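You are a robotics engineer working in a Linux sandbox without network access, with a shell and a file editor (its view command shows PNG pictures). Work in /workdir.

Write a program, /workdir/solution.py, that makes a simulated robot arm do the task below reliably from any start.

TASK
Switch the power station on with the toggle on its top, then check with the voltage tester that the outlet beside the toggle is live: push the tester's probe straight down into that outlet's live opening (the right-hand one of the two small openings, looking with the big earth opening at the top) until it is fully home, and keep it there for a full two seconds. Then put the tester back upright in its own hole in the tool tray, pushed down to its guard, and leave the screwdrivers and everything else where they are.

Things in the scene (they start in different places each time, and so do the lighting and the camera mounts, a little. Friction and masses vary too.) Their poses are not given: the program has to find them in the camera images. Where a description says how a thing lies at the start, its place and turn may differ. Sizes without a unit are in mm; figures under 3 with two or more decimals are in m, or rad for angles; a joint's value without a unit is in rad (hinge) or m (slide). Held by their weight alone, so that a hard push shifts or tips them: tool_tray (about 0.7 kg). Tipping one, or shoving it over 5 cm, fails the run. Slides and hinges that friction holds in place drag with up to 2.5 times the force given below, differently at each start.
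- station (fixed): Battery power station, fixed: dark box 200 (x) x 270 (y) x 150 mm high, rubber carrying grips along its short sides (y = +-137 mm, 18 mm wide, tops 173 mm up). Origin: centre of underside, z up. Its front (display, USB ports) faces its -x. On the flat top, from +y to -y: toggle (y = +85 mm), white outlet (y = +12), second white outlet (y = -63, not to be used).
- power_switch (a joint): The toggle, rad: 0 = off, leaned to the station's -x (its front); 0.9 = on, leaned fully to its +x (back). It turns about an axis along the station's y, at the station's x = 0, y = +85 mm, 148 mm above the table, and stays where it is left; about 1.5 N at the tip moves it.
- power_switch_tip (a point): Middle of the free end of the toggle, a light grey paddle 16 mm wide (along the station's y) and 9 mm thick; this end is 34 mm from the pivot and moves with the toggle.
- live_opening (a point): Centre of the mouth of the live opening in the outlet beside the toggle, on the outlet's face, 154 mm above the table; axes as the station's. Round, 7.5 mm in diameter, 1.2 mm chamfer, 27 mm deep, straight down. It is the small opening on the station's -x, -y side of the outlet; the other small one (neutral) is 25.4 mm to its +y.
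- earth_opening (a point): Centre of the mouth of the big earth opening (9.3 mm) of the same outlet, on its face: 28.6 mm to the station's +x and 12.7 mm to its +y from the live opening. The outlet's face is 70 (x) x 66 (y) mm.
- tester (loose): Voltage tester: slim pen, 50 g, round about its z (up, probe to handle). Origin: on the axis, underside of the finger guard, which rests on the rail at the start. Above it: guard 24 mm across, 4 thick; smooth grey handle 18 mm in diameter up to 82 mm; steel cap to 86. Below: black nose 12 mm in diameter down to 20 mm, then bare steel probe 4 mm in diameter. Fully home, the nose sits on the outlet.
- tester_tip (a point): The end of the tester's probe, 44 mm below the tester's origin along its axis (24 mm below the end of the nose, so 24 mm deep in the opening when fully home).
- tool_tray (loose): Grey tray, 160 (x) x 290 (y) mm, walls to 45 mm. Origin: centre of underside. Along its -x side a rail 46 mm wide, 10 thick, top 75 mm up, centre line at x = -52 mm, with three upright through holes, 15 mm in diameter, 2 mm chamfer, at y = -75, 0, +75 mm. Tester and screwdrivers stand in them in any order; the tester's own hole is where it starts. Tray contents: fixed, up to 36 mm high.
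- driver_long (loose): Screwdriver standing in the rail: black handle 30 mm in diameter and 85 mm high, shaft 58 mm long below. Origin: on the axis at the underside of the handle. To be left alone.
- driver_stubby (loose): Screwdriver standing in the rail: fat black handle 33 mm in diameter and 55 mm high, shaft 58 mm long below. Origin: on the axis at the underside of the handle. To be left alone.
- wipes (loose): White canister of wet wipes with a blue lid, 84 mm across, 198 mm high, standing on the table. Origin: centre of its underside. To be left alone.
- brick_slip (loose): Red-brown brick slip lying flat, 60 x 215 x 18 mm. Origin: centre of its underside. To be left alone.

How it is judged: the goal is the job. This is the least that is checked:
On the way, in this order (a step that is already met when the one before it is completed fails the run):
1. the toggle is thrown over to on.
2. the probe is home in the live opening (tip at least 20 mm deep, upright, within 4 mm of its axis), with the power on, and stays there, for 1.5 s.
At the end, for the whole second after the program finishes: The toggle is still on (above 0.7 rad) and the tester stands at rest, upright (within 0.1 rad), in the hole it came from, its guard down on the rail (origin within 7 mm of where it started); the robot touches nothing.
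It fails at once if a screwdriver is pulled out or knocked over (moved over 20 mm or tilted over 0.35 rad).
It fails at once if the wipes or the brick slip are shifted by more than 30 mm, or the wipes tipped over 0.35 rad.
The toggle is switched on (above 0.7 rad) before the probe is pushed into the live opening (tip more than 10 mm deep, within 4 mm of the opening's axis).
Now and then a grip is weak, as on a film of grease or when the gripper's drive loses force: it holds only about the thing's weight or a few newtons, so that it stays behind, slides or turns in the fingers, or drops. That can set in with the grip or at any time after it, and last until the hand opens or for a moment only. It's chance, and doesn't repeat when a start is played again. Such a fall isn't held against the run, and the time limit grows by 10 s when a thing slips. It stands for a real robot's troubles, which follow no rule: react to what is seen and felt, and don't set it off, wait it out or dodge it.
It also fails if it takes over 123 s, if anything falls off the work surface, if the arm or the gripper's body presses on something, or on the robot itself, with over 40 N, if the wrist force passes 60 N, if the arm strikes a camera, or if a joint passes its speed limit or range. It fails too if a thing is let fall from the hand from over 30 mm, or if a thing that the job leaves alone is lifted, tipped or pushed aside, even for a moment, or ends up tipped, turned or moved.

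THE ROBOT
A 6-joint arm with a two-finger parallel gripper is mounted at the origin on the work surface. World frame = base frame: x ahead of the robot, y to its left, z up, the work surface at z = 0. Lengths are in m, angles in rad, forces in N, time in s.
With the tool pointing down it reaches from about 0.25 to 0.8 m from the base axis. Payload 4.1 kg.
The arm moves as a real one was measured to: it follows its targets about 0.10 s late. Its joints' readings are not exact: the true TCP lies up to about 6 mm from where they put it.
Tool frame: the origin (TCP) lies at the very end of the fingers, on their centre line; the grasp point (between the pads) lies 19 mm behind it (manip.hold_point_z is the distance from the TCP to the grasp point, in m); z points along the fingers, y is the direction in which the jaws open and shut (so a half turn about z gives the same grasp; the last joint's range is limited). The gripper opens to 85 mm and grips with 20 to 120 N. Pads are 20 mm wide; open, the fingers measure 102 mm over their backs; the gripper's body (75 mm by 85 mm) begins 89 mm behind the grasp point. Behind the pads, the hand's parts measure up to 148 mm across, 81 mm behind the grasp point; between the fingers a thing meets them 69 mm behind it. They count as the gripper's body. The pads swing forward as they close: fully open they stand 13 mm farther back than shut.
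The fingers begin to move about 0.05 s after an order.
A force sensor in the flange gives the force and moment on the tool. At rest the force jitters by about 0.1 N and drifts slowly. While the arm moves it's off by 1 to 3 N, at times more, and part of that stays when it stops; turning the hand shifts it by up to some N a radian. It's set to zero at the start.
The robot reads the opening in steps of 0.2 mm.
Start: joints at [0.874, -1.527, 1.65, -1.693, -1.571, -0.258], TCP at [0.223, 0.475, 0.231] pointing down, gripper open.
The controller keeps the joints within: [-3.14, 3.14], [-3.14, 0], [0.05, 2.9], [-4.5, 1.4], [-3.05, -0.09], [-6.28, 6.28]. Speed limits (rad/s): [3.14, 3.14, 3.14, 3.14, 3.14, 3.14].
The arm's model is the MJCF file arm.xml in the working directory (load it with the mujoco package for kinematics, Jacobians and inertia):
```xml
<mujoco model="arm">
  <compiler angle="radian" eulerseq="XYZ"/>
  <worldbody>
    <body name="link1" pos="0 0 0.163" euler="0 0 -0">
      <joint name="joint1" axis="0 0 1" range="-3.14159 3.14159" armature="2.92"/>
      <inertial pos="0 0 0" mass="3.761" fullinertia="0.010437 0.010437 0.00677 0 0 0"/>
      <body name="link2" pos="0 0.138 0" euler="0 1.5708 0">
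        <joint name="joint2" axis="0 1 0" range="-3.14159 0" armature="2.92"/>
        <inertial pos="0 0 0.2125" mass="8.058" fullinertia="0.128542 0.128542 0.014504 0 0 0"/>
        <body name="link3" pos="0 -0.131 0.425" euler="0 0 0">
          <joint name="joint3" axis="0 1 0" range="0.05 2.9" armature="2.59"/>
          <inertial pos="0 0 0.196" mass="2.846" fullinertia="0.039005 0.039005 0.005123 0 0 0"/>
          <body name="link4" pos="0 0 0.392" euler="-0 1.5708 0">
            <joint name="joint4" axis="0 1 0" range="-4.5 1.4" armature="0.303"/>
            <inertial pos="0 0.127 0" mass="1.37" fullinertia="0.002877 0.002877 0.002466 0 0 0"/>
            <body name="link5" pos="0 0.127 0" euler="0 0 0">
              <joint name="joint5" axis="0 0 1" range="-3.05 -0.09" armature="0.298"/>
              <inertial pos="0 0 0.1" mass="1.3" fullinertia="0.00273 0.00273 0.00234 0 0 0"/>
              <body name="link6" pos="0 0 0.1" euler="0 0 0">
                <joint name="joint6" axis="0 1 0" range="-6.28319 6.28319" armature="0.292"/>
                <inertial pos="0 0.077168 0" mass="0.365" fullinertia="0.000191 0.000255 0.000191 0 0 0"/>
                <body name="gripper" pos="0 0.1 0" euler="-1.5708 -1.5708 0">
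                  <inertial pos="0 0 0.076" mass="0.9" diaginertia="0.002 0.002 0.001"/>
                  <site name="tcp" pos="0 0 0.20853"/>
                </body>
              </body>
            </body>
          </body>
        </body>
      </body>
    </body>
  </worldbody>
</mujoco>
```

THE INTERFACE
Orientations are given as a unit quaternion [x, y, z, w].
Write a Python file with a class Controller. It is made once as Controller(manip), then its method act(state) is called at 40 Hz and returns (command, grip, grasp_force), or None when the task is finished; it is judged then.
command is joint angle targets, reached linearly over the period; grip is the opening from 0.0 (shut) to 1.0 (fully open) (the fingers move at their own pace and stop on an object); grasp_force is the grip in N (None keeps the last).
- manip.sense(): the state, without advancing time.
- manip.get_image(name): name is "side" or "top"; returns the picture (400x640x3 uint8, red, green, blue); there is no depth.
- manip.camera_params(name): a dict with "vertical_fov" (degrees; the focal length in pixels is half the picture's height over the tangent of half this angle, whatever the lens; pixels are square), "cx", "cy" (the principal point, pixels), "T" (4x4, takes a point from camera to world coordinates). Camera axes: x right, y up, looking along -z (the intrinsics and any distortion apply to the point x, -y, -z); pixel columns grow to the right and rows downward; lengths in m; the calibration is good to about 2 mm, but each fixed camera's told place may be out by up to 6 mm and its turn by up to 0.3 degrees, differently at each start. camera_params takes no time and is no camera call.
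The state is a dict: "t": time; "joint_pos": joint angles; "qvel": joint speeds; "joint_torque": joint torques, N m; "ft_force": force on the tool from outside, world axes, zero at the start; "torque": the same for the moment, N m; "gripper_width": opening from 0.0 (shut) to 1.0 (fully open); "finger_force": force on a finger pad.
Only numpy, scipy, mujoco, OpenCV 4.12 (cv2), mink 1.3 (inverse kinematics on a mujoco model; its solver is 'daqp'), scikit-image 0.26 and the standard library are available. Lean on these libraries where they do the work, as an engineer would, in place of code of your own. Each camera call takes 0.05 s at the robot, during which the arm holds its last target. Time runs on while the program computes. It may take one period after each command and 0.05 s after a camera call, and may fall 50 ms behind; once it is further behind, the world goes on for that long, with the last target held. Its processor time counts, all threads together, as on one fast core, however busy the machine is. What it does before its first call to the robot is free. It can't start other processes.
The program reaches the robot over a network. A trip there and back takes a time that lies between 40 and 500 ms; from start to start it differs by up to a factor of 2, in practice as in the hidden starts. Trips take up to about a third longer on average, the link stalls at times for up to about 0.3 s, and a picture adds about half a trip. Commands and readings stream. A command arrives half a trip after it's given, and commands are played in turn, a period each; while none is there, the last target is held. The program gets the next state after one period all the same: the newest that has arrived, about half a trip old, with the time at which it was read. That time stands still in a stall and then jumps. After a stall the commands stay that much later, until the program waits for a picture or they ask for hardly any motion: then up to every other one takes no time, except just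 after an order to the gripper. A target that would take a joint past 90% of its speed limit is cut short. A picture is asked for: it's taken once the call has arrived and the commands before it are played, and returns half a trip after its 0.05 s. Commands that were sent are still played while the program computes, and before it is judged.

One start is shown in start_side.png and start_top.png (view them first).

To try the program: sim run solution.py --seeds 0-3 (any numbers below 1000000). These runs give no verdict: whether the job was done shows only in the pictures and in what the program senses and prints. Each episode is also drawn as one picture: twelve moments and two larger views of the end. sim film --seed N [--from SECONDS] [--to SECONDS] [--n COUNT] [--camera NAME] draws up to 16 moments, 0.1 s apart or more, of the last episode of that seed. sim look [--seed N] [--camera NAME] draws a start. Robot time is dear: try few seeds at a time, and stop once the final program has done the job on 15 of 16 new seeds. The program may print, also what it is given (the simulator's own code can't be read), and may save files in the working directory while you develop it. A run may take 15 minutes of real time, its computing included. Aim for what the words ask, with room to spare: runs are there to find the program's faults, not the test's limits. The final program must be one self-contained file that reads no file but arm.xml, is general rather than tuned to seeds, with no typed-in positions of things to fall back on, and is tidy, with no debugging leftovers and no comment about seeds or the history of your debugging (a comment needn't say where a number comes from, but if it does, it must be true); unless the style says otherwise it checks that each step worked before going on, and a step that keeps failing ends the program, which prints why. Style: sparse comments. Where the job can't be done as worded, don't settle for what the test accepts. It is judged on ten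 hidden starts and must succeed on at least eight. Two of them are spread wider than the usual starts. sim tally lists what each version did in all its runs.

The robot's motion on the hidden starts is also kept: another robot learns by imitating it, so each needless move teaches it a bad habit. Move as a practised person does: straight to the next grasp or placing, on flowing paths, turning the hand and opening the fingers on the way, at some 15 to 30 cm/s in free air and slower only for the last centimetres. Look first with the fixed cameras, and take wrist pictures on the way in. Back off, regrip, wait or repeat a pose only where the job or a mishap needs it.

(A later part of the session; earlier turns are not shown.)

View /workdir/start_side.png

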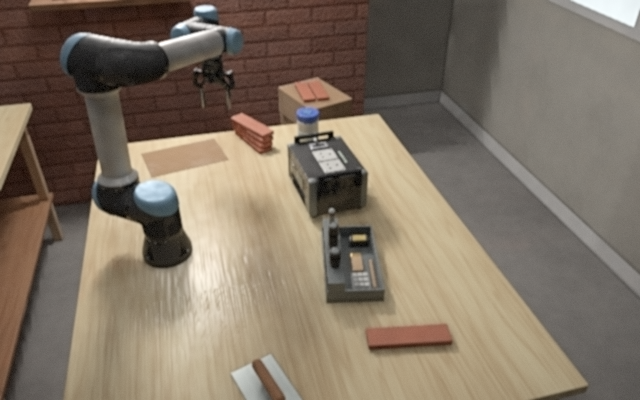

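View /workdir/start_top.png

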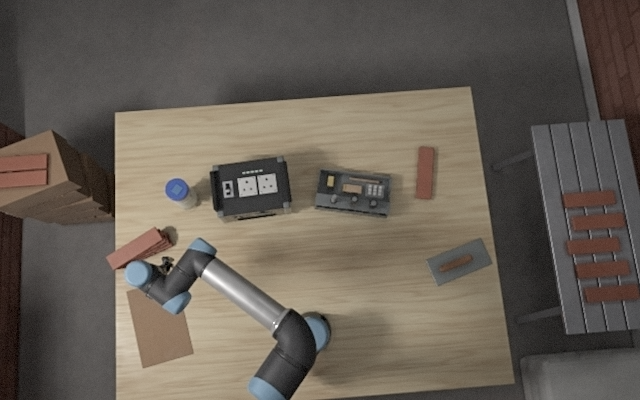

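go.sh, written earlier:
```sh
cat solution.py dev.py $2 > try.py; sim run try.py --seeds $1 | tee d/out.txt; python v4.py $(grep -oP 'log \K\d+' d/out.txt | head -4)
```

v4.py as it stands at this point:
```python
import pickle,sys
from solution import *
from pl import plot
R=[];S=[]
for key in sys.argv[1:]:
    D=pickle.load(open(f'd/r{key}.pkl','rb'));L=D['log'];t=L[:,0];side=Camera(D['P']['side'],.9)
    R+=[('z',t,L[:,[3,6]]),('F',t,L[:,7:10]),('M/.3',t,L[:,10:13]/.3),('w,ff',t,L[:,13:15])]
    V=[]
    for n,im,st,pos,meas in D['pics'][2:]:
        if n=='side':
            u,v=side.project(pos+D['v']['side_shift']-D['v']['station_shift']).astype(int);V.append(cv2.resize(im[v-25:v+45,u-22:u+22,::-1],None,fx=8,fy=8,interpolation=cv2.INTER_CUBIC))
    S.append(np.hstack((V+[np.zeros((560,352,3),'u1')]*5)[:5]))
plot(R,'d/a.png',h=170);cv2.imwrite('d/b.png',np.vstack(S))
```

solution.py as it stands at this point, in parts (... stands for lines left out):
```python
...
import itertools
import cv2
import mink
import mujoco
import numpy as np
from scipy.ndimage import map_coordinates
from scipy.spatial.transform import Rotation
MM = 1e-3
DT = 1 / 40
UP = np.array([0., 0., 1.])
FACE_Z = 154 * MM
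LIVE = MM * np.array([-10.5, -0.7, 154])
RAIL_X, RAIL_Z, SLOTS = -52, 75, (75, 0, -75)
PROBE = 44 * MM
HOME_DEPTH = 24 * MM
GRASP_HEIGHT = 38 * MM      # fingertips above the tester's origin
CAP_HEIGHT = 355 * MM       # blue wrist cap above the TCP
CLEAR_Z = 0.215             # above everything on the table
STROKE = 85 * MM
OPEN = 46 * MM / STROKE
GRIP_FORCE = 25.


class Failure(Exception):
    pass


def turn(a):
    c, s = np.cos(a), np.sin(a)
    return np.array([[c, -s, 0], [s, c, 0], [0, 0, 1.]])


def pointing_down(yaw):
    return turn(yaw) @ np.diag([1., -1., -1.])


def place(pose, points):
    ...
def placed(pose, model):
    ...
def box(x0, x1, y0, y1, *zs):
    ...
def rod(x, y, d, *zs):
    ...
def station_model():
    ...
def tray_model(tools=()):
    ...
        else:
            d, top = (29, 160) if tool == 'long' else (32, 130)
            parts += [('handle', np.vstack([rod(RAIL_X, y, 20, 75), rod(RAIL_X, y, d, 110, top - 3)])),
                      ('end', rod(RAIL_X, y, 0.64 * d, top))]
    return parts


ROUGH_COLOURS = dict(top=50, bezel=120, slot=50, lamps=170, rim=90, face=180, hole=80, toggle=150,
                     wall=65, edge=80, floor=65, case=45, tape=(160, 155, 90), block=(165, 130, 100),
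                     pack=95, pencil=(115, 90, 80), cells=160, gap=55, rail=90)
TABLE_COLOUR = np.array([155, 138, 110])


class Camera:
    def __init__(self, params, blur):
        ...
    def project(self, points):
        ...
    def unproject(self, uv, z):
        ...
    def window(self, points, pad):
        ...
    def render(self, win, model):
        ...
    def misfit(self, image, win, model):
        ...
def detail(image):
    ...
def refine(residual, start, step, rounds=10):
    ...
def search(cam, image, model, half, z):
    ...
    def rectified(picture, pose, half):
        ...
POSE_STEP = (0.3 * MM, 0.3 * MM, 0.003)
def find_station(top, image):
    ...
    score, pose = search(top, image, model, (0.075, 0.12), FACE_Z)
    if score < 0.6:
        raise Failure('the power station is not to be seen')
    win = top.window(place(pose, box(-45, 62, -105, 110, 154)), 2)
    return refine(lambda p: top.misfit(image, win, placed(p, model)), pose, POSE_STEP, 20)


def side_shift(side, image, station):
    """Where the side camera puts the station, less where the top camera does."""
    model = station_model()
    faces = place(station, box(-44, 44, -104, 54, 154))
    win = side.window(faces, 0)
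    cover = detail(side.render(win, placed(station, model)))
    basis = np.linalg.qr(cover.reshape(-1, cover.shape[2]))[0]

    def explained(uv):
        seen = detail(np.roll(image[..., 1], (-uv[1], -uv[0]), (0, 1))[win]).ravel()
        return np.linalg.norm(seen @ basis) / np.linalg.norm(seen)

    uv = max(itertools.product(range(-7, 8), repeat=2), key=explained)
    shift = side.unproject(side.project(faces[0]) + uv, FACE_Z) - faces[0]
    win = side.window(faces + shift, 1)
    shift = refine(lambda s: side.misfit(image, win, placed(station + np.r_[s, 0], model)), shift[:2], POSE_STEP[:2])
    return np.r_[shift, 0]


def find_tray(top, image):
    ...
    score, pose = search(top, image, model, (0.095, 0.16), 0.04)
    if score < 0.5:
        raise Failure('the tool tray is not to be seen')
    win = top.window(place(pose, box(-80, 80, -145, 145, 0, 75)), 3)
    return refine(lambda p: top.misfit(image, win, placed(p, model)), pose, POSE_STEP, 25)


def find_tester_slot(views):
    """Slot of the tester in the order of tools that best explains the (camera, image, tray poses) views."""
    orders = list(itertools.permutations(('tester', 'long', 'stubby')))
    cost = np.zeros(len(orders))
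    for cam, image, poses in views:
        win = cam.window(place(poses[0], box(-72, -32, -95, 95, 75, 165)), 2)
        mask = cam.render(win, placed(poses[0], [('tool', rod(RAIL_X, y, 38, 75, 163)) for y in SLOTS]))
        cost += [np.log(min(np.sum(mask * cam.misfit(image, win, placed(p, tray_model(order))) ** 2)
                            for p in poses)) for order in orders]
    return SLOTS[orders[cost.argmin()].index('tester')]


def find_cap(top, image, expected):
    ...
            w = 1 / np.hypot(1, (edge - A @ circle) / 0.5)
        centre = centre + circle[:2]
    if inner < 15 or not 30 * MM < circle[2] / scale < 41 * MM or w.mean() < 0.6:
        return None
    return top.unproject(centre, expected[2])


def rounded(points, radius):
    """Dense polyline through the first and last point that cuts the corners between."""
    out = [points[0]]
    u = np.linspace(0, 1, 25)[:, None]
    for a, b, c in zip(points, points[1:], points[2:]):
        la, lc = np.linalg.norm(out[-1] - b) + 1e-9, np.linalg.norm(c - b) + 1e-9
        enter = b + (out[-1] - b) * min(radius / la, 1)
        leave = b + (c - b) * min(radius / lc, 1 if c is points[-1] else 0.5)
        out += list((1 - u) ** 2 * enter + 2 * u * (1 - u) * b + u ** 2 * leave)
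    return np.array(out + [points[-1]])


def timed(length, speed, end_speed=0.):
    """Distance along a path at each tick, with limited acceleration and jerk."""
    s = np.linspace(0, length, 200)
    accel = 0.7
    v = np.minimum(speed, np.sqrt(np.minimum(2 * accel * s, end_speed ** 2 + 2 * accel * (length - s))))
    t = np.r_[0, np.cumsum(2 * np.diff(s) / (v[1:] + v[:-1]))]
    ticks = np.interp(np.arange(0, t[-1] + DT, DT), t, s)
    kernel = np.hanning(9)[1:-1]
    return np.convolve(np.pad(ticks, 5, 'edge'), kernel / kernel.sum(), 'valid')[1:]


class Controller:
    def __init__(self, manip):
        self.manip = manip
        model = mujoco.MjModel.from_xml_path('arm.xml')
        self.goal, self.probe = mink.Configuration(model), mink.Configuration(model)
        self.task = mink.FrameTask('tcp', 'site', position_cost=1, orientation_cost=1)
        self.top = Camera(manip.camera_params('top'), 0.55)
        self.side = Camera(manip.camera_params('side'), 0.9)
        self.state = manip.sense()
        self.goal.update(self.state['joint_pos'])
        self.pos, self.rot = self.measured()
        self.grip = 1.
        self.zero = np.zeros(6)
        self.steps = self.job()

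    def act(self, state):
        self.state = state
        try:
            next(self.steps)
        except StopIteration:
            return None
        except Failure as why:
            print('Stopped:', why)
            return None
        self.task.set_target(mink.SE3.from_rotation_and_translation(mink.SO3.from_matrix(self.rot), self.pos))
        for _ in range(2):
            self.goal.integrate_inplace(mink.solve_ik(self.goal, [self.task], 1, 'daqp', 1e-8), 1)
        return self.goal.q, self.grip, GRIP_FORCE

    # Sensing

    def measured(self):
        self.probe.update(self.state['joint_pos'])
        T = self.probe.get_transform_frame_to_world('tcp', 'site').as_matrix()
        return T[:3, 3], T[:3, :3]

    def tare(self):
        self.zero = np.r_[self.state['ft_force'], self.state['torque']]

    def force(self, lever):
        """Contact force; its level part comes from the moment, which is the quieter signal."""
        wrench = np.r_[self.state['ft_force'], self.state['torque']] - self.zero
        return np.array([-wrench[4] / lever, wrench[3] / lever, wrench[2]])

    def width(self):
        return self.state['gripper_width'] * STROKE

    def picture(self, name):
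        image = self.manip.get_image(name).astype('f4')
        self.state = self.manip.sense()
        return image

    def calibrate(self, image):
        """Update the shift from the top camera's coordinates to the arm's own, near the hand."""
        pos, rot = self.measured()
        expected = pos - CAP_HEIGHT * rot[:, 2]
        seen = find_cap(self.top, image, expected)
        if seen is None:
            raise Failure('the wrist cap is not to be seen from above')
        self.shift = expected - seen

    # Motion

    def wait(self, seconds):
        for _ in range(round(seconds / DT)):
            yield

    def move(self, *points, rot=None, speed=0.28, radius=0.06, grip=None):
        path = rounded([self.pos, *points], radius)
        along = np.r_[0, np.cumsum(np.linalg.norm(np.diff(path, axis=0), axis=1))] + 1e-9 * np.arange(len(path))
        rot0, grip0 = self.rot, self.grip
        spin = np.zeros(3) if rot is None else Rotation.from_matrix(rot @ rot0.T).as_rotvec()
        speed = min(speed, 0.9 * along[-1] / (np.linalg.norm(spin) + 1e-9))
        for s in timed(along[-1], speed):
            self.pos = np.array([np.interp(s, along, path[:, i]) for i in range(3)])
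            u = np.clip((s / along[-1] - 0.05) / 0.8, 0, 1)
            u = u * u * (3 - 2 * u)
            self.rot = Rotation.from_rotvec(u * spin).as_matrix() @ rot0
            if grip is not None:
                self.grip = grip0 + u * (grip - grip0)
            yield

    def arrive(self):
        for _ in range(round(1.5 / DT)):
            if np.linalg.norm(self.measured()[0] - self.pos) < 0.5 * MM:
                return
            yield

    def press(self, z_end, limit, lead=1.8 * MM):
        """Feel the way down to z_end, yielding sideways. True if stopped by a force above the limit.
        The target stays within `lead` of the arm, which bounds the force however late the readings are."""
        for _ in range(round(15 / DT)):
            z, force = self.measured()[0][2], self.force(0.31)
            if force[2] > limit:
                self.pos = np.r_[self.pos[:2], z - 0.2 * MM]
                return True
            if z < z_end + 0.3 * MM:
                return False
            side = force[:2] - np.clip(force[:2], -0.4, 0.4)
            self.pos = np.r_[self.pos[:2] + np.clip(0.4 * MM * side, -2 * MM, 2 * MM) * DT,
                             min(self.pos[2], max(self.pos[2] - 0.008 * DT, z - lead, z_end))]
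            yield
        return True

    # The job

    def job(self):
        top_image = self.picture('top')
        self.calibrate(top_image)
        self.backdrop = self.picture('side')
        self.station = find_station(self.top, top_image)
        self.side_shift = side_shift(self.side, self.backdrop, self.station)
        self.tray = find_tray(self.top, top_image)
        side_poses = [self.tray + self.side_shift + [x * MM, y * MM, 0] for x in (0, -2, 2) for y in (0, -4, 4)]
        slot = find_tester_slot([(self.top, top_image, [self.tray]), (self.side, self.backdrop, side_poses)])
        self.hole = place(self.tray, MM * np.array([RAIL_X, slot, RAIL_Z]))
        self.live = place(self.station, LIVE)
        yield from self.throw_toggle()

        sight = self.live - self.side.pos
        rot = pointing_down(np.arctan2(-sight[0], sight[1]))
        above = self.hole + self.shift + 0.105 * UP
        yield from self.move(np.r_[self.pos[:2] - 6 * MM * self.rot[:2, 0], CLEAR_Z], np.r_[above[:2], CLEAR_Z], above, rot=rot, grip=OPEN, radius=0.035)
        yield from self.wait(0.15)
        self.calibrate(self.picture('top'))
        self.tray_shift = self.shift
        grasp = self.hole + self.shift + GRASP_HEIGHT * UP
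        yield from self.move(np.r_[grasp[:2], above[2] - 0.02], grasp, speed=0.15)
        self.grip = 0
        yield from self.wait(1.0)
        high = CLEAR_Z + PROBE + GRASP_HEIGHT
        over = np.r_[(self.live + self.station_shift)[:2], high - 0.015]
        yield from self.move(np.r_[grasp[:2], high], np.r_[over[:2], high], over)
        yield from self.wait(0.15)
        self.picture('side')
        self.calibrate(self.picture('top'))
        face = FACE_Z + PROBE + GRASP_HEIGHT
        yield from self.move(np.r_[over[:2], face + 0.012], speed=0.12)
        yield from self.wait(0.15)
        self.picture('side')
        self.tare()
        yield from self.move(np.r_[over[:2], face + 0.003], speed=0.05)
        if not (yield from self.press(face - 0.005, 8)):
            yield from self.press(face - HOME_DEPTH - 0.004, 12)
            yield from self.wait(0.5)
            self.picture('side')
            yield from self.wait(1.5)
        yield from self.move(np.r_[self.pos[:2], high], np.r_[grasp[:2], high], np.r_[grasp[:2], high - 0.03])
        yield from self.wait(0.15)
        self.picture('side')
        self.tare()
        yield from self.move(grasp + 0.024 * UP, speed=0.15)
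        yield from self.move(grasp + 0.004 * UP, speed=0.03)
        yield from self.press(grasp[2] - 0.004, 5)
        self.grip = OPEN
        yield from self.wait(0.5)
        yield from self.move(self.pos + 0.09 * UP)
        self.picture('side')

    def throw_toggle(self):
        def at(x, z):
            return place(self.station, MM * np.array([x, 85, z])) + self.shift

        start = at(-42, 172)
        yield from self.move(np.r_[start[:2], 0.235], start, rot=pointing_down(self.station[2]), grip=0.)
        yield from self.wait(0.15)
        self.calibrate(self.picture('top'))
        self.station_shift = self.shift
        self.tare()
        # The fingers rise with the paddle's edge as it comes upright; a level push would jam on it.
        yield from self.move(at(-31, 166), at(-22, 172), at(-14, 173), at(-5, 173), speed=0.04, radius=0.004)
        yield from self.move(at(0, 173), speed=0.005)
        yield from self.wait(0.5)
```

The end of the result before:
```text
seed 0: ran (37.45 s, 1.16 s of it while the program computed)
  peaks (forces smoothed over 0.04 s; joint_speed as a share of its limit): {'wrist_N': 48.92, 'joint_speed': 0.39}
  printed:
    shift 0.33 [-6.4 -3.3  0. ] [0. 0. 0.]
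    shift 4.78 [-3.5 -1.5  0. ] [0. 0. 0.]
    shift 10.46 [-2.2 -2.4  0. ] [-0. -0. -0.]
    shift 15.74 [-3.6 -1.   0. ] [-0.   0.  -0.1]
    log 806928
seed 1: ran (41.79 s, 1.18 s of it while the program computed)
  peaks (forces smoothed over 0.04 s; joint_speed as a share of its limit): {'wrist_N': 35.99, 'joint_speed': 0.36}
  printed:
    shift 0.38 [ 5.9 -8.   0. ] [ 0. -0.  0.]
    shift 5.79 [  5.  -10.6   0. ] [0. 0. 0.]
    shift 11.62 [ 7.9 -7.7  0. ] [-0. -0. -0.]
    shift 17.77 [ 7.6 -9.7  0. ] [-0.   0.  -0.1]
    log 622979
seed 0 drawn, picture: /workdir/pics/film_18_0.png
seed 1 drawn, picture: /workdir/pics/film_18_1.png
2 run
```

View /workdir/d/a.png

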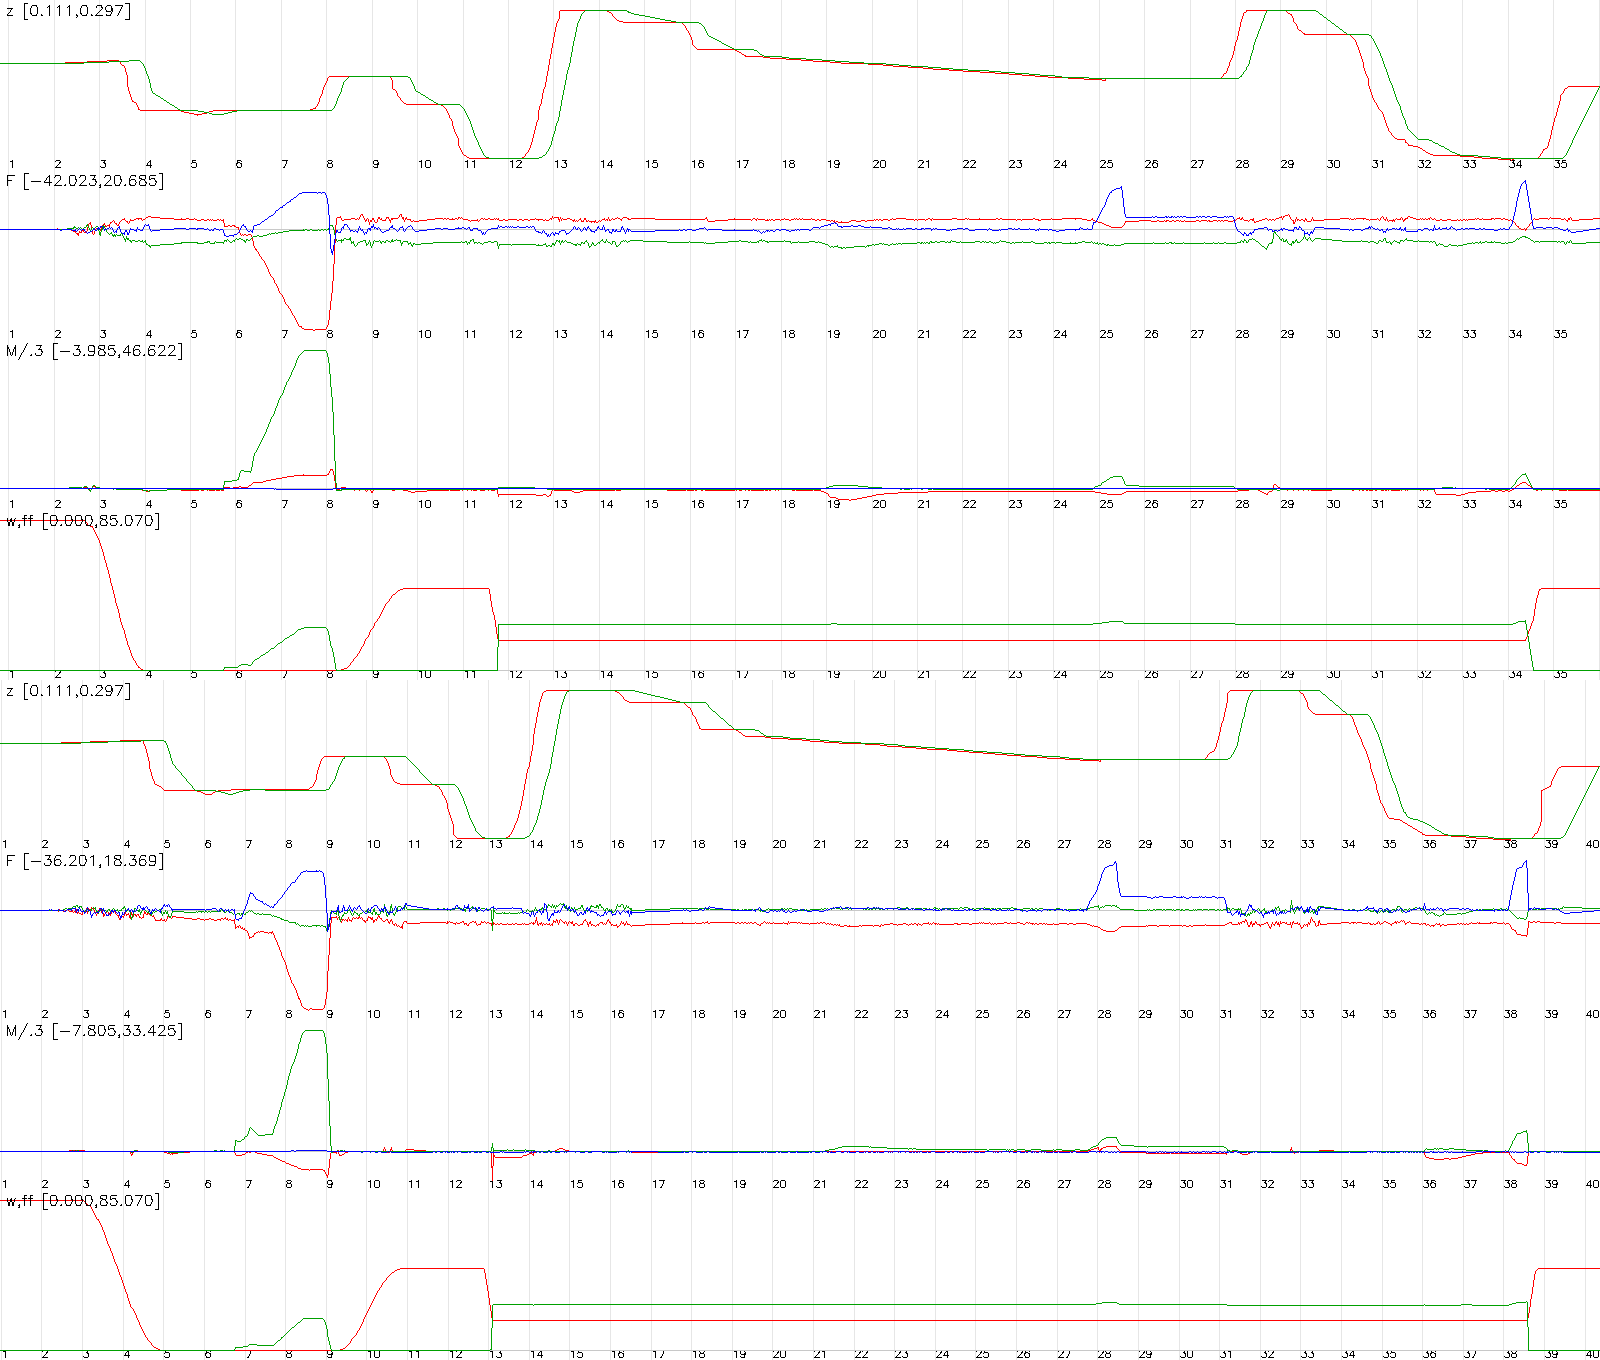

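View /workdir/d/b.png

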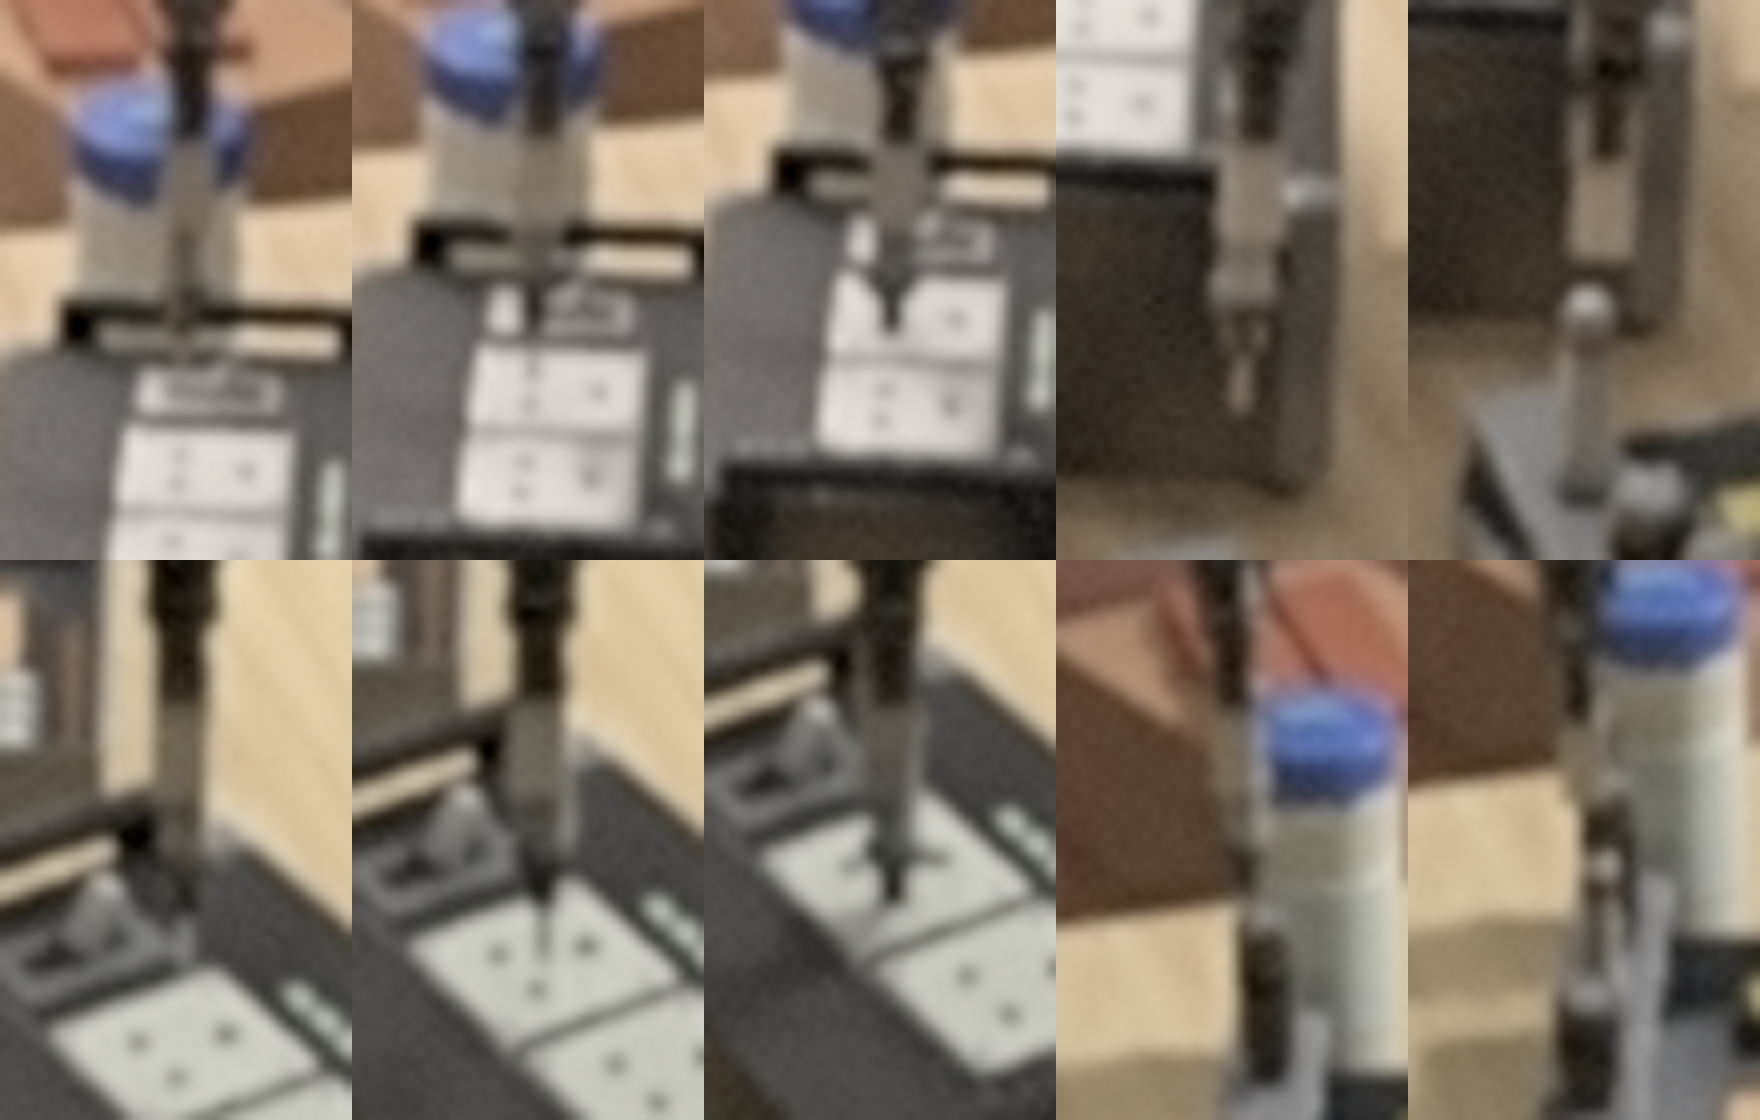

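```bash
cd /workdir; python - <<'E'
s=open('solution.py').read()
s=s.replace('''ROUGH_COLOURS =''','''TESTER = [('probe', rod(0, 0, 4, -44, -20)), ('nose', np.vstack([rod(0, 0, 12, -20, 0)])),
          ('guard', rod(0, 0, 24, 0, 4)), ('pen', rod(0, 0, 18, 4, 86))]

ROUGH_COLOURS =''')
open('solution.py','w').write(s)
E
cat > t8.py <<'E'
import pickle,sys,time
from solution import *
def resid(side,im,bg,win,model):
    cov=side.render(win,model);seen=detail(im[win]);back=detail(bg[win]*(1-cov.sum(2,keepdims=True)));cov=detail(cov)
    out=[]
    for c in range(3):
        A=np.dstack([cov,back[...,c]/100]).reshape(-1,cov.shape[2]+1);b=seen[...,c].ravel()
        out.append(b-A@np.linalg.solve(A.T@A+1e-3*np.eye(A.shape[1]),A.T@b))
    return np.stack(out,1).reshape(seen.shape)
if __name__=='__main__':
  S=[]
  for key in sys.argv[1:]:
    D=pickle.load(open(f'd/r{key}.pkl','rb'));L=D['log'];v=D['v'];side=Camera(D['P']['side'],.9);t=L[:,0]
    bg=D['pics'][1][1].astype('f4');V=[]
    for n,im,st,pos,(p,R) in [x for x in D['pics'][2:] if x[0]=='side'][:4]:
        im=im.astype('f4');tcp=p+v['side_shift']-v['station_shift'];Rw=R@np.diag([1,-1,-1])
        def model(x):
            Q=Rw@Rotation.from_rotvec([0,x[2],0]).as_matrix();h=tcp+Rw@[x[0],0,x[1]]
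            return [(n,h+(X-[0,0,.038])@Q.T) for n,X in TESTER]+[('pad',h+box(-11,11,-17,-9,0,60)@Rw.T)]
        win=side.window(tcp+box(-25,25,0,0,-92,10),2)
        t0=time.time();f=lambda x:resid(side,im,bg,win,model(x));x=refine(f,[0,0,0],[4e-4,4e-4,.006],15)
        print(key,(x*1e3).round(1),'tip',round((x[0]-x[2]*.082)*1e3,1),f(x).std().round(2),round(time.time()-t0,2),[round(f(x+[0,d*MM,0]).std(),1) for d in range(-24,25,6)],(im[300:].mean()/bg[300:].mean()).round(3))
        V+=[cv2.resize(a[...,::-1].clip(0,255).astype('u1'),(200,340),interpolation=cv2.INTER_CUBIC) for a in(im[win],128+4*f(x))]
    S.append(np.hstack(V))
    i=np.argmax((L[:,9]>3)&(t>22));print('home z',(L[i,6]-.154-.082+.024)*1e3,L[i,9],'xy',(L[i,4:6]-(v['live']+v['station_shift'])[:2])*1e3)
    i=np.argmax((L[:,9]>3)&(t>32));print('rail z',(L[i,6]-.113)*1e3,L[i,9],L[i,13],L[-100,13:15])
    x=(L[:,4:7]-v['station_shift']-[*v['station'][:2],0])@turn(v['station'][2]);i=np.argmax((np.hypot(L[:,10],L[:,11])>.4)&(t>5.3))
    print(np.c_[x[:,0]*1e3,x[:,2]*1e3,(L[:,10:13]-L[i-5,10:13])@turn(v['station'][2])[:,1]/.25,(L[:,7:10]-L[i-5,7:10])@turn(v['station'][2])[:,0]][i-2:i+50:3].round(1).tolist())
  cv2.imwrite('d/a.png',np.vstack(S))
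E
python t8.py 806928 622979
```

View /workdir/d/a.png

```text
806928 [ 2.8 -3.6 14. ] tip 1.6 7.53 0.02 [np.float64(7.8), np.float64(8.0), np.float64(7.8), np.float64(7.5), np.float64(7.5), np.float64(7.9), np.float64(8.0), np.float64(8.1), np.float64(9.0)] 0.997
806928 [ 4.3  2.1 47.9] tip 0.4 7.17 0.02 [np.float64(9.1), np.float64(9.3), np.float64(8.9), np.float64(7.9), np.float64(7.2), np.float64(7.6), np.float64(7.8), np.float64(7.1), np.float64(7.4)] 0.993
806928 [ 3.   3.4 60.7] tip -2.0 7.2 0.01 [np.float64(10.5), np.float64(10.6), np.float64(10.3), np.float64(8.7), np.float64(7.2), np.float64(8.7), np.float64(9.5), np.float64(9.6), np.float64(10.2)] 0.987
806928 [ 2.6 -0.5  6.2] tip 2.1 7.04 0.01 [np.float64(6.9), np.float64(7.7), np.float64(8.4), np.float64(8.0), np.float64(7.0), np.float64(7.6), np.float64(9.2), np.float64(10.4), np.float64(10.0)] 1.001
home z 0.31735586814462396 3.1119533658087395 xy [-0.25095293 -1.37139737]
rail z -0.005506404942054455 6.07985651605456 16.572014051522245 [16.57201405 25.85105946]
[[-29.4, 167.4, 0.3, -0.1], [-27.0, 168.7, 3.5, -2.6], [-24.3, 170.2, 3.6, -2.5], [-21.5, 171.3, 3.8, -2.5], [-19.9, 171.7, 3.9, -3.1], [-17.0, 172.3, 4.4, -3.4], [-13.5, 172.7, 7.8, -6.3], [-10.9, 172.8, 7.5, -5.7], [-8.2, 172.7, 7.5, -6.1], [-6.5, 172.4, 13.3, -10.6], [-6.3, 172.5, 15.4, -12.5], [-6.3, 172.5, 16.4, -13.4], [-6.2, 172.5, 19.2, -15.6], [-6.0, 172.4, 25.0, -20.2], [-5.9, 172.4, 28.1, -22.9], [-5.8, 172.4, 30.3, -24.6], [-5.7, 172.4, 33.3, -27.1], [-5.6, 172.3, 37.6, -30.5]]
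622979 [ -1.6   1.1 -51.8] tip 2.6 9.22 0.04 [np.float64(10.2), np.float64(10.1), np.float64(9.9), np.float64(9.6), np.float64(9.2), np.float64(9.6), np.float64(9.9), np.float64(9.8), np.float64(9.6)] 0.99
622979 [ -1.8   4.1 -51.9] tip 2.5 8.8 0.03 [np.float64(10.1), np.float64(10.2), np.float64(10.3), np.float64(9.7), np.float64(8.8), np.float64(9.3), np.float64(9.7), np.float64(9.8), np.float64(10.8)] 0.988
622979 [ 0.8  2.1 -7.5] tip 1.4 9.33 0.02 [np.float64(12.0), np.float64(11.6), np.float64(11.3), np.float64(10.3), np.float64(9.3), np.float64(10.6), np.float64(10.6), np.float64(10.3), np.float64(10.3)] 0.986
622979 [ 0.3  0.2 42.1] tip -3.1 6.7 0.01 [np.float64(7.8), np.float64(7.9), np.float64(7.8), np.float64(7.1), np.float64(6.7), np.float64(7.1), np.float64(7.6), np.float64(7.4), np.float64(6.8)] 1.008
home z -0.9846280089883044 3.689639896611972 xy [-0.42743874  0.00155161]
rail z -0.23732580218450983 4.568675929687219 16.756147540983605 [16.75614754 25.54209333]
[[-28.3, 168.1, 0.0, -0.7], [-25.9, 169.4, 3.7, -3.1], [-23.4, 170.7, 3.4, -2.1], [-21.5, 171.3, 3.6, -3.4], [-18.6, 172.1, 4.4, -3.5], [-14.6, 172.8, 5.5, -4.8], [-11.6, 173.1, 7.2, -6.3], [-10.0, 173.2, 6.5, -6.0], [-7.3, 173.3, 5.6, -4.6], [-5.8, 173.1, 5.2, -4.8], [-5.3, 173.0, 5.3, -4.3], [-4.9, 173.0, 5.5, -4.9], [-4.5, 173.0, 5.6, -4.8], [-4.1, 172.9, 5.8, -4.7], [-3.9, 172.9, 9.6, -7.8], [-3.8, 172.8, 13.1, -10.7], [-3.7, 172.8, 15.8, -12.9], [-3.5, 172.8, 19.0, -15.2]]
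```

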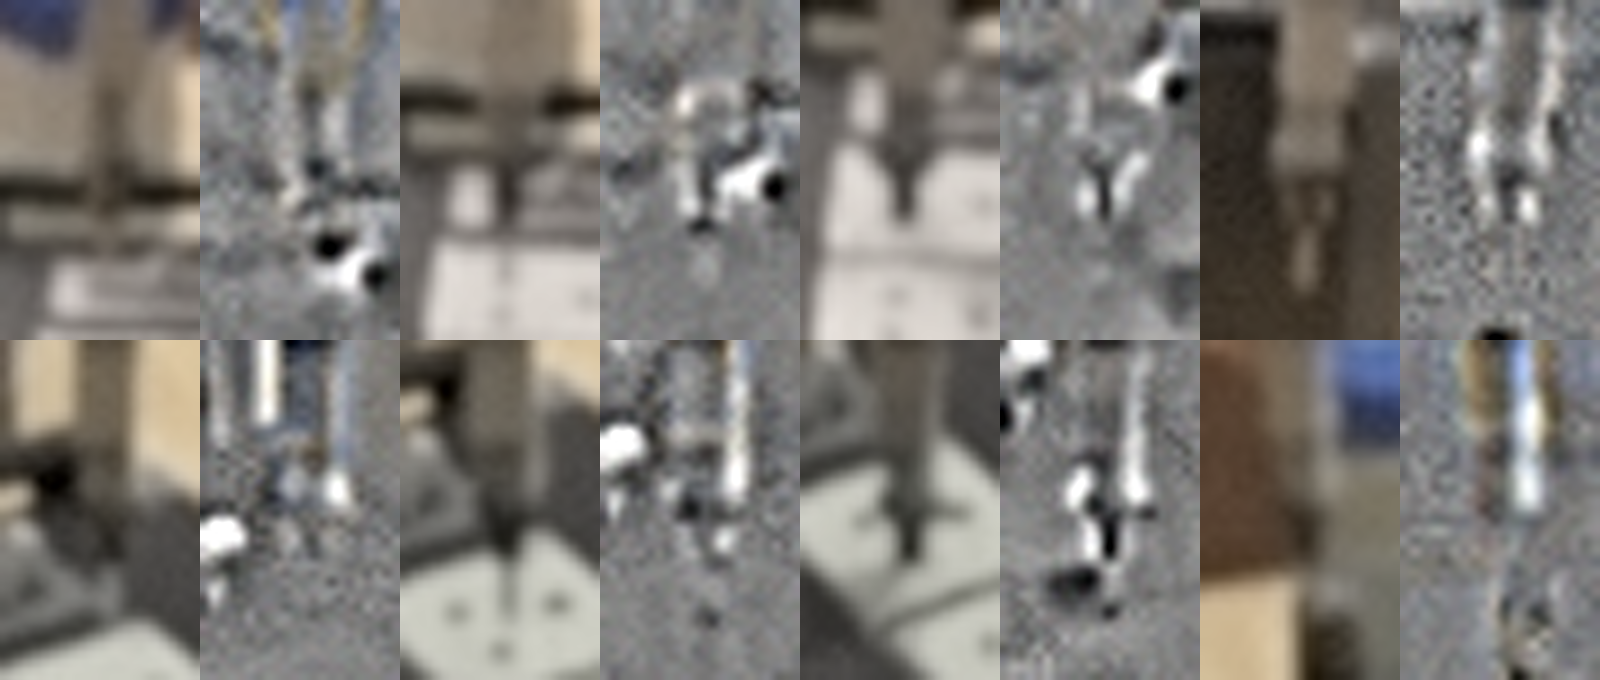

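```bash
cd /workdir; python - <<'E'
s=open('solution.py').read()
s=s[:s.index("class Controller:")]
s=s.replace("CLEAR_Z = 0.215 ","CLEAR_Z = 0.225 ").replace("OPEN = 46 * MM / STROKE\nGRIP_FORCE = 25.","OPEN = 44 * MM\nGRIP_FORCE = 20.\nSENSOR_HEIGHT = 308 * MM    # origin of the sensed moment above the TCP")
s=s.replace('''class Failure(Exception):
    pass
''','''class Failure(Exception):
    pass


class Slipped(Exception):
    pass
''')
s=s.replace('''def find_tester_slot(views):
    """Slot of the tester in the order of tools that best explains the (camera, image, tray poses) views."""''','''def rank_slots(views):
    """The rail's slots, the tester's likeliest first, judged from (camera, image, tray poses) views."""''')
s=s.replace("    return SLOTS[orders[cost.argmin()].index('tester')]","    return list(dict.fromkeys(SLOTS[orders[i].index('tester')] for i in cost.argsort()))")
s=s.replace("def timed(length, speed, end_speed=0.):","def timed(length, speed):").replace("np.sqrt(np.minimum(2 * accel * s, end_speed ** 2 + 2 * accel * (length - s)))","np.sqrt(2 * accel * np.minimum(s, length - s))")
s=s.replace('''def rounded(points''','''def nose_shade(side, image, backdrop, mouth):
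    """Brightness just above an opening as a share of the bare outlet's: low when the black nose is there."""
    across = np.cross(mouth - side.pos, UP)
    across /= np.linalg.norm(across)
    uv = side.project(mouth + MM * (np.arange(-20, 21)[:, None, None] * across + np.arange(5, 12)[:, None] * UP))
    now, before = (map_coordinates(im.mean(2), [uv[..., 1], uv[..., 0]], order=1).mean(1) for im in (image, backdrop))
    ratio = np.convolve(now / before, np.ones(8) / 8, 'valid')
    return ratio[10:-10].min() / ratio.max()


def rounded(points''')
s+='''class Controller:
    def __init__(self, manip):
        self.manip = manip
        model = mujoco.MjModel.from_xml_path('arm.xml')
        self.commanded, self.actual = mink.Configuration(model), mink.Configuration(model)
        self.task = mink.FrameTask('tcp', 'site', position_cost=1, orientation_cost=1)
        self.top = Camera(manip.camera_params('top'), 0.55)
        self.side = Camera(manip.camera_params('side'), 0.9)
        self.state = manip.sense()
        self.commanded.update(self.state['joint_pos'])
        self.pos, self.rot = self.measured()
        self.opening = STROKE
        self.holding = False
        self.tare()
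        self.steps = self.job()

    def act(self, state):
        self.state = state
        try:
            if self.holding and self.width() < 10 * MM:
                self.holding = False
                self.steps.throw(Slipped())
            else:
                next(self.steps)
        except StopIteration:
            return None
        except Failure as why:
            print('Stopped:', why)
            return None
        self.task.set_target(mink.SE3.from_rotation_and_translation(mink.SO3.from_matrix(self.rot), self.pos))
        for _ in range(2):
            self.commanded.integrate_inplace(mink.solve_ik(self.commanded, [self.task], 1, 'daqp', 1e-8), 1)
        return self.commanded.q, self.opening / STROKE, GRIP_FORCE

    # Sensing

    def measured(self):
        self.actual.update(self.state['joint_pos'])
        T = self.actual.get_transform_frame_to_world('tcp', 'site').as_matrix()
        return T[:3, 3], T[:3, :3]

    def tare(self):
        self.zero = np.r_[self.state['ft_force'], self.state['torque']]

    def force(self):
        """Contact force; its level part comes from the moment, which is the quieter signal."""
        wrench = np.r_[self.state['ft_force'], self.state['torque']] - self.zero
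        lever = SENSOR_HEIGHT + (0.06 if self.holding else 0)
        return np.array([-wrench[4] / lever, wrench[3] / lever, wrench[2]])

    def width(self):
        return self.state['gripper_width'] * STROKE

    def picture(self, name):
        image = self.manip.get_image(name).astype('f4')
        self.state = self.manip.sense()
        return image

    def hand_shift(self, image):
        """What to add to the top camera's coordinates to get the arm's own, near where the hand is."""
        pos, rot = self.measured()
        expected = pos - CAP_HEIGHT * rot[:, 2]
        seen = find_cap(self.top, image, expected)
        if seen is None:
            raise Failure('the wrist cap is not to be seen from above')
        return expected - seen

    # Motion

    def wait(self, seconds):
        for _ in range(round(seconds / DT)):
            yield

    def move(self, *points, rot=None, opening=None, speed=0.28, radius=0.06, limit=np.inf):
        """Flow through the points, turning and opening on the way. False if stopped by an upward force."""
        path = rounded([self.pos, *points], radius)
        along = np.cumsum(np.r_[0, np.linalg.norm(np.diff(path, axis=0), axis=1) + 1e-9])
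        rot0, opening0 = self.rot, self.opening
        spin = np.zeros(3) if rot is None else Rotation.from_matrix(rot @ rot0.T).as_rotvec()
        speed = min(speed, 0.9 * along[-1] / (np.linalg.norm(spin) + 1e-9))
        for s in timed(along[-1], speed):
            if self.force()[2] > limit:
                self.pos = self.measured()[0]
                return False
            self.pos = np.array([np.interp(s, along, path[:, i]) for i in range(3)])
            u = np.clip((s / along[-1] - 0.05) / 0.8, 0, 1)
            u = u * u * (3 - 2 * u)
            self.rot = Rotation.from_rotvec(u * spin).as_matrix() @ rot0
            if opening is not None:
                self.opening = opening0 + u * (opening - opening0)
            yield
        return True

    def press(self, axis, free, end, limit, speed=0.03, lead=1.8 * MM):
        """Advance along an axis until the force passes the limit (True) or the arm passes `end` (False).
        Past `free` the target stays within `lead` of the arm, which bounds the force however late
        the readings are. A held tester gives way sideways."""
        v = 0.
        for _ in range(round(12 / DT)):
            at, force = self.measured()[0] @ axis, self.force()
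            if -force @ axis > limit:
                self.pos = self.pos - axis * max(self.pos @ axis - at - 0.3 * MM, 0)
                return True
            if at > end:
                return False
            v = min(v + 0.3 * DT, np.clip(15 * (max(at + lead, free) - self.pos @ axis), 0, speed))
            self.pos = self.pos + axis * v * DT
            if self.holding and force[2] < 5:
                side = force[:2] - np.clip(force[:2], -0.3, 0.3)
                self.pos[:2] += np.clip(0.45 * MM * side, -2 * MM, 2 * MM) * DT
            yield
        return True

    def lower(self, free_z, end_z, limit, speed=0.03):
        return (yield from self.press(-UP, -free_z, -end_z, limit, speed))

    def close(self):
        """Close gently; returns the width at which the fingers stopped."""
        self.tare()
        while self.opening > 13 * MM:
            self.opening -= (0.1 if self.opening > 26 * MM else 0.04) * DT
            yield
        self.opening = 0.
        for _ in range(round(2 / DT)):
            if self.width() < 8 * MM or self.state['finger_force'] > 0.7 * GRIP_FORCE:
                break
            yield
        yield from self.wait(0.1)
        self.holding = 13 * MM < self.width() < 22 * MM
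        return self.width()

    def release(self):
        self.holding = False
        self.opening = max(self.width(), 14 * MM)
        while self.opening < OPEN:
            self.opening = min(self.opening + (0.04 if self.opening < 20 * MM else 0.15) * DT, OPEN)
            yield

    def carry(self, xy, z):
        """Up, across and straight down the last stretch. False if the tester met something on the way down."""
        high = CLEAR_Z + PROBE + self.reach
        self.tare()
        return (yield from self.move(np.r_[self.pos[:2], high], np.r_[xy, high], np.r_[xy, z],
                                     radius=0.035, limit=10))

    # The job

    def job(self):
        self.survey()
        yield from self.throw_toggle()
        yield from self.take_tester()
        try:
            yield from self.test_outlet()
            yield from self.stow()
        except Slipped:
            print('slipped', self.state['t'], self.measured()[0])
            yield from self.wait(1)
            self.picture('side')

    def survey(self):
        self.overview = self.picture('top')
        self.station_shift = self.hand_shift(self.overview)
        self.backdrop = self.picture('side')
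        self.station = find_station(self.top, self.overview)
        self.side_shift = side_shift(self.side, self.backdrop, self.station)
        self.live = place(self.station, LIVE)
        self.tray = find_tray(self.top, self.overview)
        poses = [self.tray + self.side_shift + [x * MM, y * MM, 0] for x in (0, -2, 2) for y in (0, -4, 4)]
        self.slots = rank_slots([(self.top, self.overview, [self.tray]), (self.side, self.backdrop, poses)])

    def throw_toggle(self):
        def at(x, z):
            return place(self.station, MM * np.array([x, 85, z])) + self.station_shift

        back = turn(self.station[2])[:, 0]
        for _ in range(3):
            start = at(-44, 172)
            yield from self.move(np.r_[self.pos[:2], 0.232], np.r_[start[:2], 0.232], start,
                                 rot=pointing_down(self.station[2]), opening=0.)
            yield from self.wait(0.15)
            self.station_shift = self.hand_shift(self.picture('top'))
            self.tare()
            # The fingers rise with the paddle's edge as it comes upright; a level push would jam on it.
            yield from self.move(at(-31, 166), at(-22, 172), at(-14, 173), at(-7.5, 173), speed=0.045, radius=0.004)
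            stopped = yield from self.press(back, at(-6, 173) @ back, at(3, 173) @ back, 11, lead=2.2 * MM)
            if stopped and (self.measured()[0] - at(-11, 173)) @ back > 0:
                return
            self.pos = self.pos - 2 * MM * back
        raise Failure('the toggle does not reach its end stop')

    def take_tester(self):
        sight = self.live - self.side.pos
        rot = pointing_down(np.arctan2(-sight[0], sight[1]))
        self.tray_shift = self.station_shift
        for slot in self.slots:
            self.hole = place(self.tray, MM * np.array([RAIL_X, slot, RAIL_Z]))
            above = self.hole + self.tray_shift + 0.1 * UP
            away = 0 if self.opening else 6 * MM * self.rot[:2, 0]
            yield from self.move(np.r_[self.pos[:2] - away, CLEAR_Z], np.r_[above[:2], CLEAR_Z], above,
                                 rot=rot, opening=OPEN, radius=0.035)
            yield from self.wait(0.15)
            self.tray_shift = self.hand_shift(self.picture('top'))
            self.seat = self.hole + self.tray_shift
            yield from self.grasp(self.seat)
            if self.holding:
                self.seat[:2] += np.clip(0.8 * MM * self.force()[:2], -2 * MM, 2 * MM)
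                return
            yield from self.release()
        raise Failure('no slot holds a tool as slim as the tester')

    def grasp(self, origin):
        self.reach = GRASP_HEIGHT
        target = origin + GRASP_HEIGHT * UP
        yield from self.move(np.r_[target[:2], min(self.pos[2] - 0.012, target[2] + 0.06)], target, speed=0.15)
        yield from self.close()

    def test_outlet(self):
        aim = (self.live + self.station_shift)[:2]
        rings = [r * MM * np.array([np.cos(a), np.sin(a)])
                 for r, n in ((0, 1), (4, 6), (7.5, 12)) for a in np.pi / 2 + 2 * np.pi * np.arange(n) / n]
        for attempt, offset in enumerate(rings):
            face = FACE_Z + PROBE + self.reach
            home = face - HOME_DEPTH
            if attempt == 0:
                clear = yield from self.carry(aim, face + 4 * MM)
            else:
                over = np.r_[aim + offset, face + 3 * MM]
                clear = yield from self.move(np.r_[self.pos[:2], over[2]], over, speed=0.04, radius=0.002)
            firm = not clear or (yield from self.lower(face - MM, face - 2.5 * MM, 9))
            if not firm:
                firm = yield from self.lower(home - 0.5 * MM, home - 4 * MM, 9)
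            z = self.measured()[0][2]
            if firm and abs(z - home) < 3 * MM:
                yield from self.hold()
                return
            print('miss', attempt, firm, z - face, nose_shade(self.side, self.picture('side'), self.backdrop, self.live + self.side_shift))
        raise Failure('the probe does not go into the live opening')

    def hold(self):
        yield from self.wait(2.1)

    def stow(self):
        seated = self.seat[2] + self.reach
        yield from self.carry(self.seat[:2], seated + 23 * MM)
        firm = yield from self.lower(seated - 0.3 * MM, seated - 6 * MM, 6, speed=0.025)
        print('stow', firm, self.measured()[0][2] - seated)
        yield from self.release()
        yield from self.move(self.pos + 0.08 * UP)
'''
open('solution.py','w').write(s)
d=open('dev.py').read()
a=d.index("    def calibrate");b=d.index("    def act")
d=d[:a]+'''    def hand_shift(s,im):
        r=super().hand_shift(im); print('shift',round(s.state['t'],2),(r*1e3).round(1)); return r
    def close(s):
        r=yield from super().close(); print('close',round(s.state['t'],2),round(r*1e3,1),s.force().round(1)); return r
'''+d[b:]
open('dev.py','w').write(d)
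E
cat > cal.py <<'E'

_B2=Controller
class Controller(_B2):
    def hold(s):
        aim=s.live+s.station_shift
        print('home',round(s.state['t'],1),((s.measured()[0]-aim-[0,0,.058])*1e3).round(1),'shade',round(nose_shade(s.side,s.picture('side'),s.backdrop,s.live+s.side_shift),2))
        yield from s.move(s.pos+.016*UP,speed=.05); yield from s.wait(.5)
        print('shade up',round(nose_shade(s.side,s.picture('side'),s.backdrop,s.live+s.side_shift),2))
        print('shift here',(s.hand_shift(s.picture('top'))*1e3).round(1))
        s.holding=False; c=s.pos.copy()
        for ax in np.eye(3)[[1,0]]:
            w=[]
            for sg in(1,-1):
                yield from s.press(ax*sg,-9,(c@ax*sg)+.006,1.5,lead=.0012)
                w.append(s.measured()[0]@ax); yield from s.move(c,speed=.02); yield from s.wait(.5)
            c=c+ax*(np.mean(w)-c@ax); s.pos=c.copy(); print('gap',round((w[0]-w[1])*1e3,1)); yield from s.wait(.5)
        s.truth=c; print('TRUTH err',((c-aim)[:2]*1e3).round(1),'live',s.live.round(2),'hole',s.hole.round(2))
        s.holding=True
E
bash go.sh 2-5 cal.py
```

```text
seed 2: ran (33.78 s, 0.94 s of it while the program computed)
  peaks (forces smoothed over 0.04 s; joint_speed as a share of its limit): {'wrist_N': 21.85, 'joint_speed': 0.39}
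  printed:
    shift 0.29 [-7.8 -2.1  0. ]
    shift 4.33 [-6.1 -1.2  0. ]
    shift 9.17 [-4.6 -0.3  0. ]
    close 10.83 16.9 [-0.5 -0.4  0.1]
    home 15.9 [ 0.3 -0.1 -0.5] shade 0.46
    shade up 0.84
    shift 18.24 [-6.3 -0.8  0. ]
    shift here [-6.3 -0.8  0. ]
    gap 4.5
    gap 4.7
    TRUTH err [-0.1 -1.9] live [0.52 0.19 0.15] hole [ 0.56 -0.12  0.08]
    stow True 2.9055363660102085e-05
    log 735647
seed 3: ran (35.34 s, 1.07 s of it while the program computed)
  peaks (forces smoothed over 0.04 s; joint_speed as a share of its limit): {'wrist_N': 21.92, 'joint_speed': 0.32}
  printed:
    shift 0.23 [-1.7  4.  -0. ]
    shift 5.01 [-1.9  3.   0. ]
    shift 9.48 [-2.3  2.5  0. ]
    close 10.98 16.9 [-0.3 -0.1  1.7]
    miss 0 True -0.0008510225800528459 0.8377095085210742
    miss 1 True -0.0009063604697474581 0.8444167444962483
    home 19.0 [-3.3  1.9  0.5] shade 0.34
    shade up 0.73
    shift 21.0 [-0.1  3.1  0. ]
    shift here [-0.1  3.1  0. ]
    gap 3.7
    gap 4.7
    TRUTH err [-4.6  2.4] live [ 0.5  -0.21  0.15] hole [0.39 0.22 0.08]
    stow True 5.677282486848956e-06
    log 876459
seed 4: ran (32.18 s, 1.06 s of it while the program computed)
  peaks (forces smoothed over 0.04 s; joint_speed as a share of its limit): {'wrist_N': 19.57, 'joint_speed': 0.39}
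  printed:
    shift 0.33 [ 0.3 -2.2 -0. ]
    shift 4.67 [ 4.  -1.7  0. ]
    shift 9.84 [ 6.4 -4.3  0. ]
    close 11.47 16.9 [-0.4 -2.3  1. ]
    home 17.1 [-0.  -0.8 -0.3] shade 0.5
    shade up 0.83
    shift 19.52 [ 4.2 -1.9  0. ]
    shift here [ 4.2 -1.9  0. ]
    gap 0.8
    gap 1.6
    TRUTH err [-0.4 -0.8] live [0.56 0.21 0.15] hole [ 0.57 -0.12  0.08]
    stow True -0.0001732346536690299
    log 648460
seed 5: ran (41.51 s, 1.07 s of it while the program computed)
  peaks (forces smoothed over 0.04 s; joint_speed as a share of its limit): {'wrist_N': 25.71, 'joint_speed': 0.24}
  printed:
    shift 0.5 [-2.   0.2  0. ]
    shift 5.76 [ 1.2 -1.4  0. ]
    shift 11.08 [-0.3  0.4 -0. ]
    close 12.79 16.9 [-0.2 -0.1  0.2]
    miss 0 True -0.0015180099066841313 0.8310391993612889
    miss 1 True -0.001957118007786862 0.8700291663314093
    home 21.7 [-3.3  1.9 -0.1] shade 0.36
    shade up 0.81
    shift 24.42 [ 2.8 -1.3  0. ]
    shift here [ 2.8 -1.3  0. ]
    gap 4.2
    gap 4.7
    TRUTH err [-4.2  1.2] live [ 0.49 -0.21  0.15] hole [0.45 0.23 0.08]
    stow True -5.415991948171106e-06
    log 740675
seed 2 drawn, picture: /workdir/pics/film_22_2.png
seed 3 drawn, picture: /workdir/pics/film_22_3.png
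seed 4 drawn, picture: /workdir/pics/film_22_4.png
seed 5 drawn, picture: /workdir/pics/film_22_5.png
4 run
```

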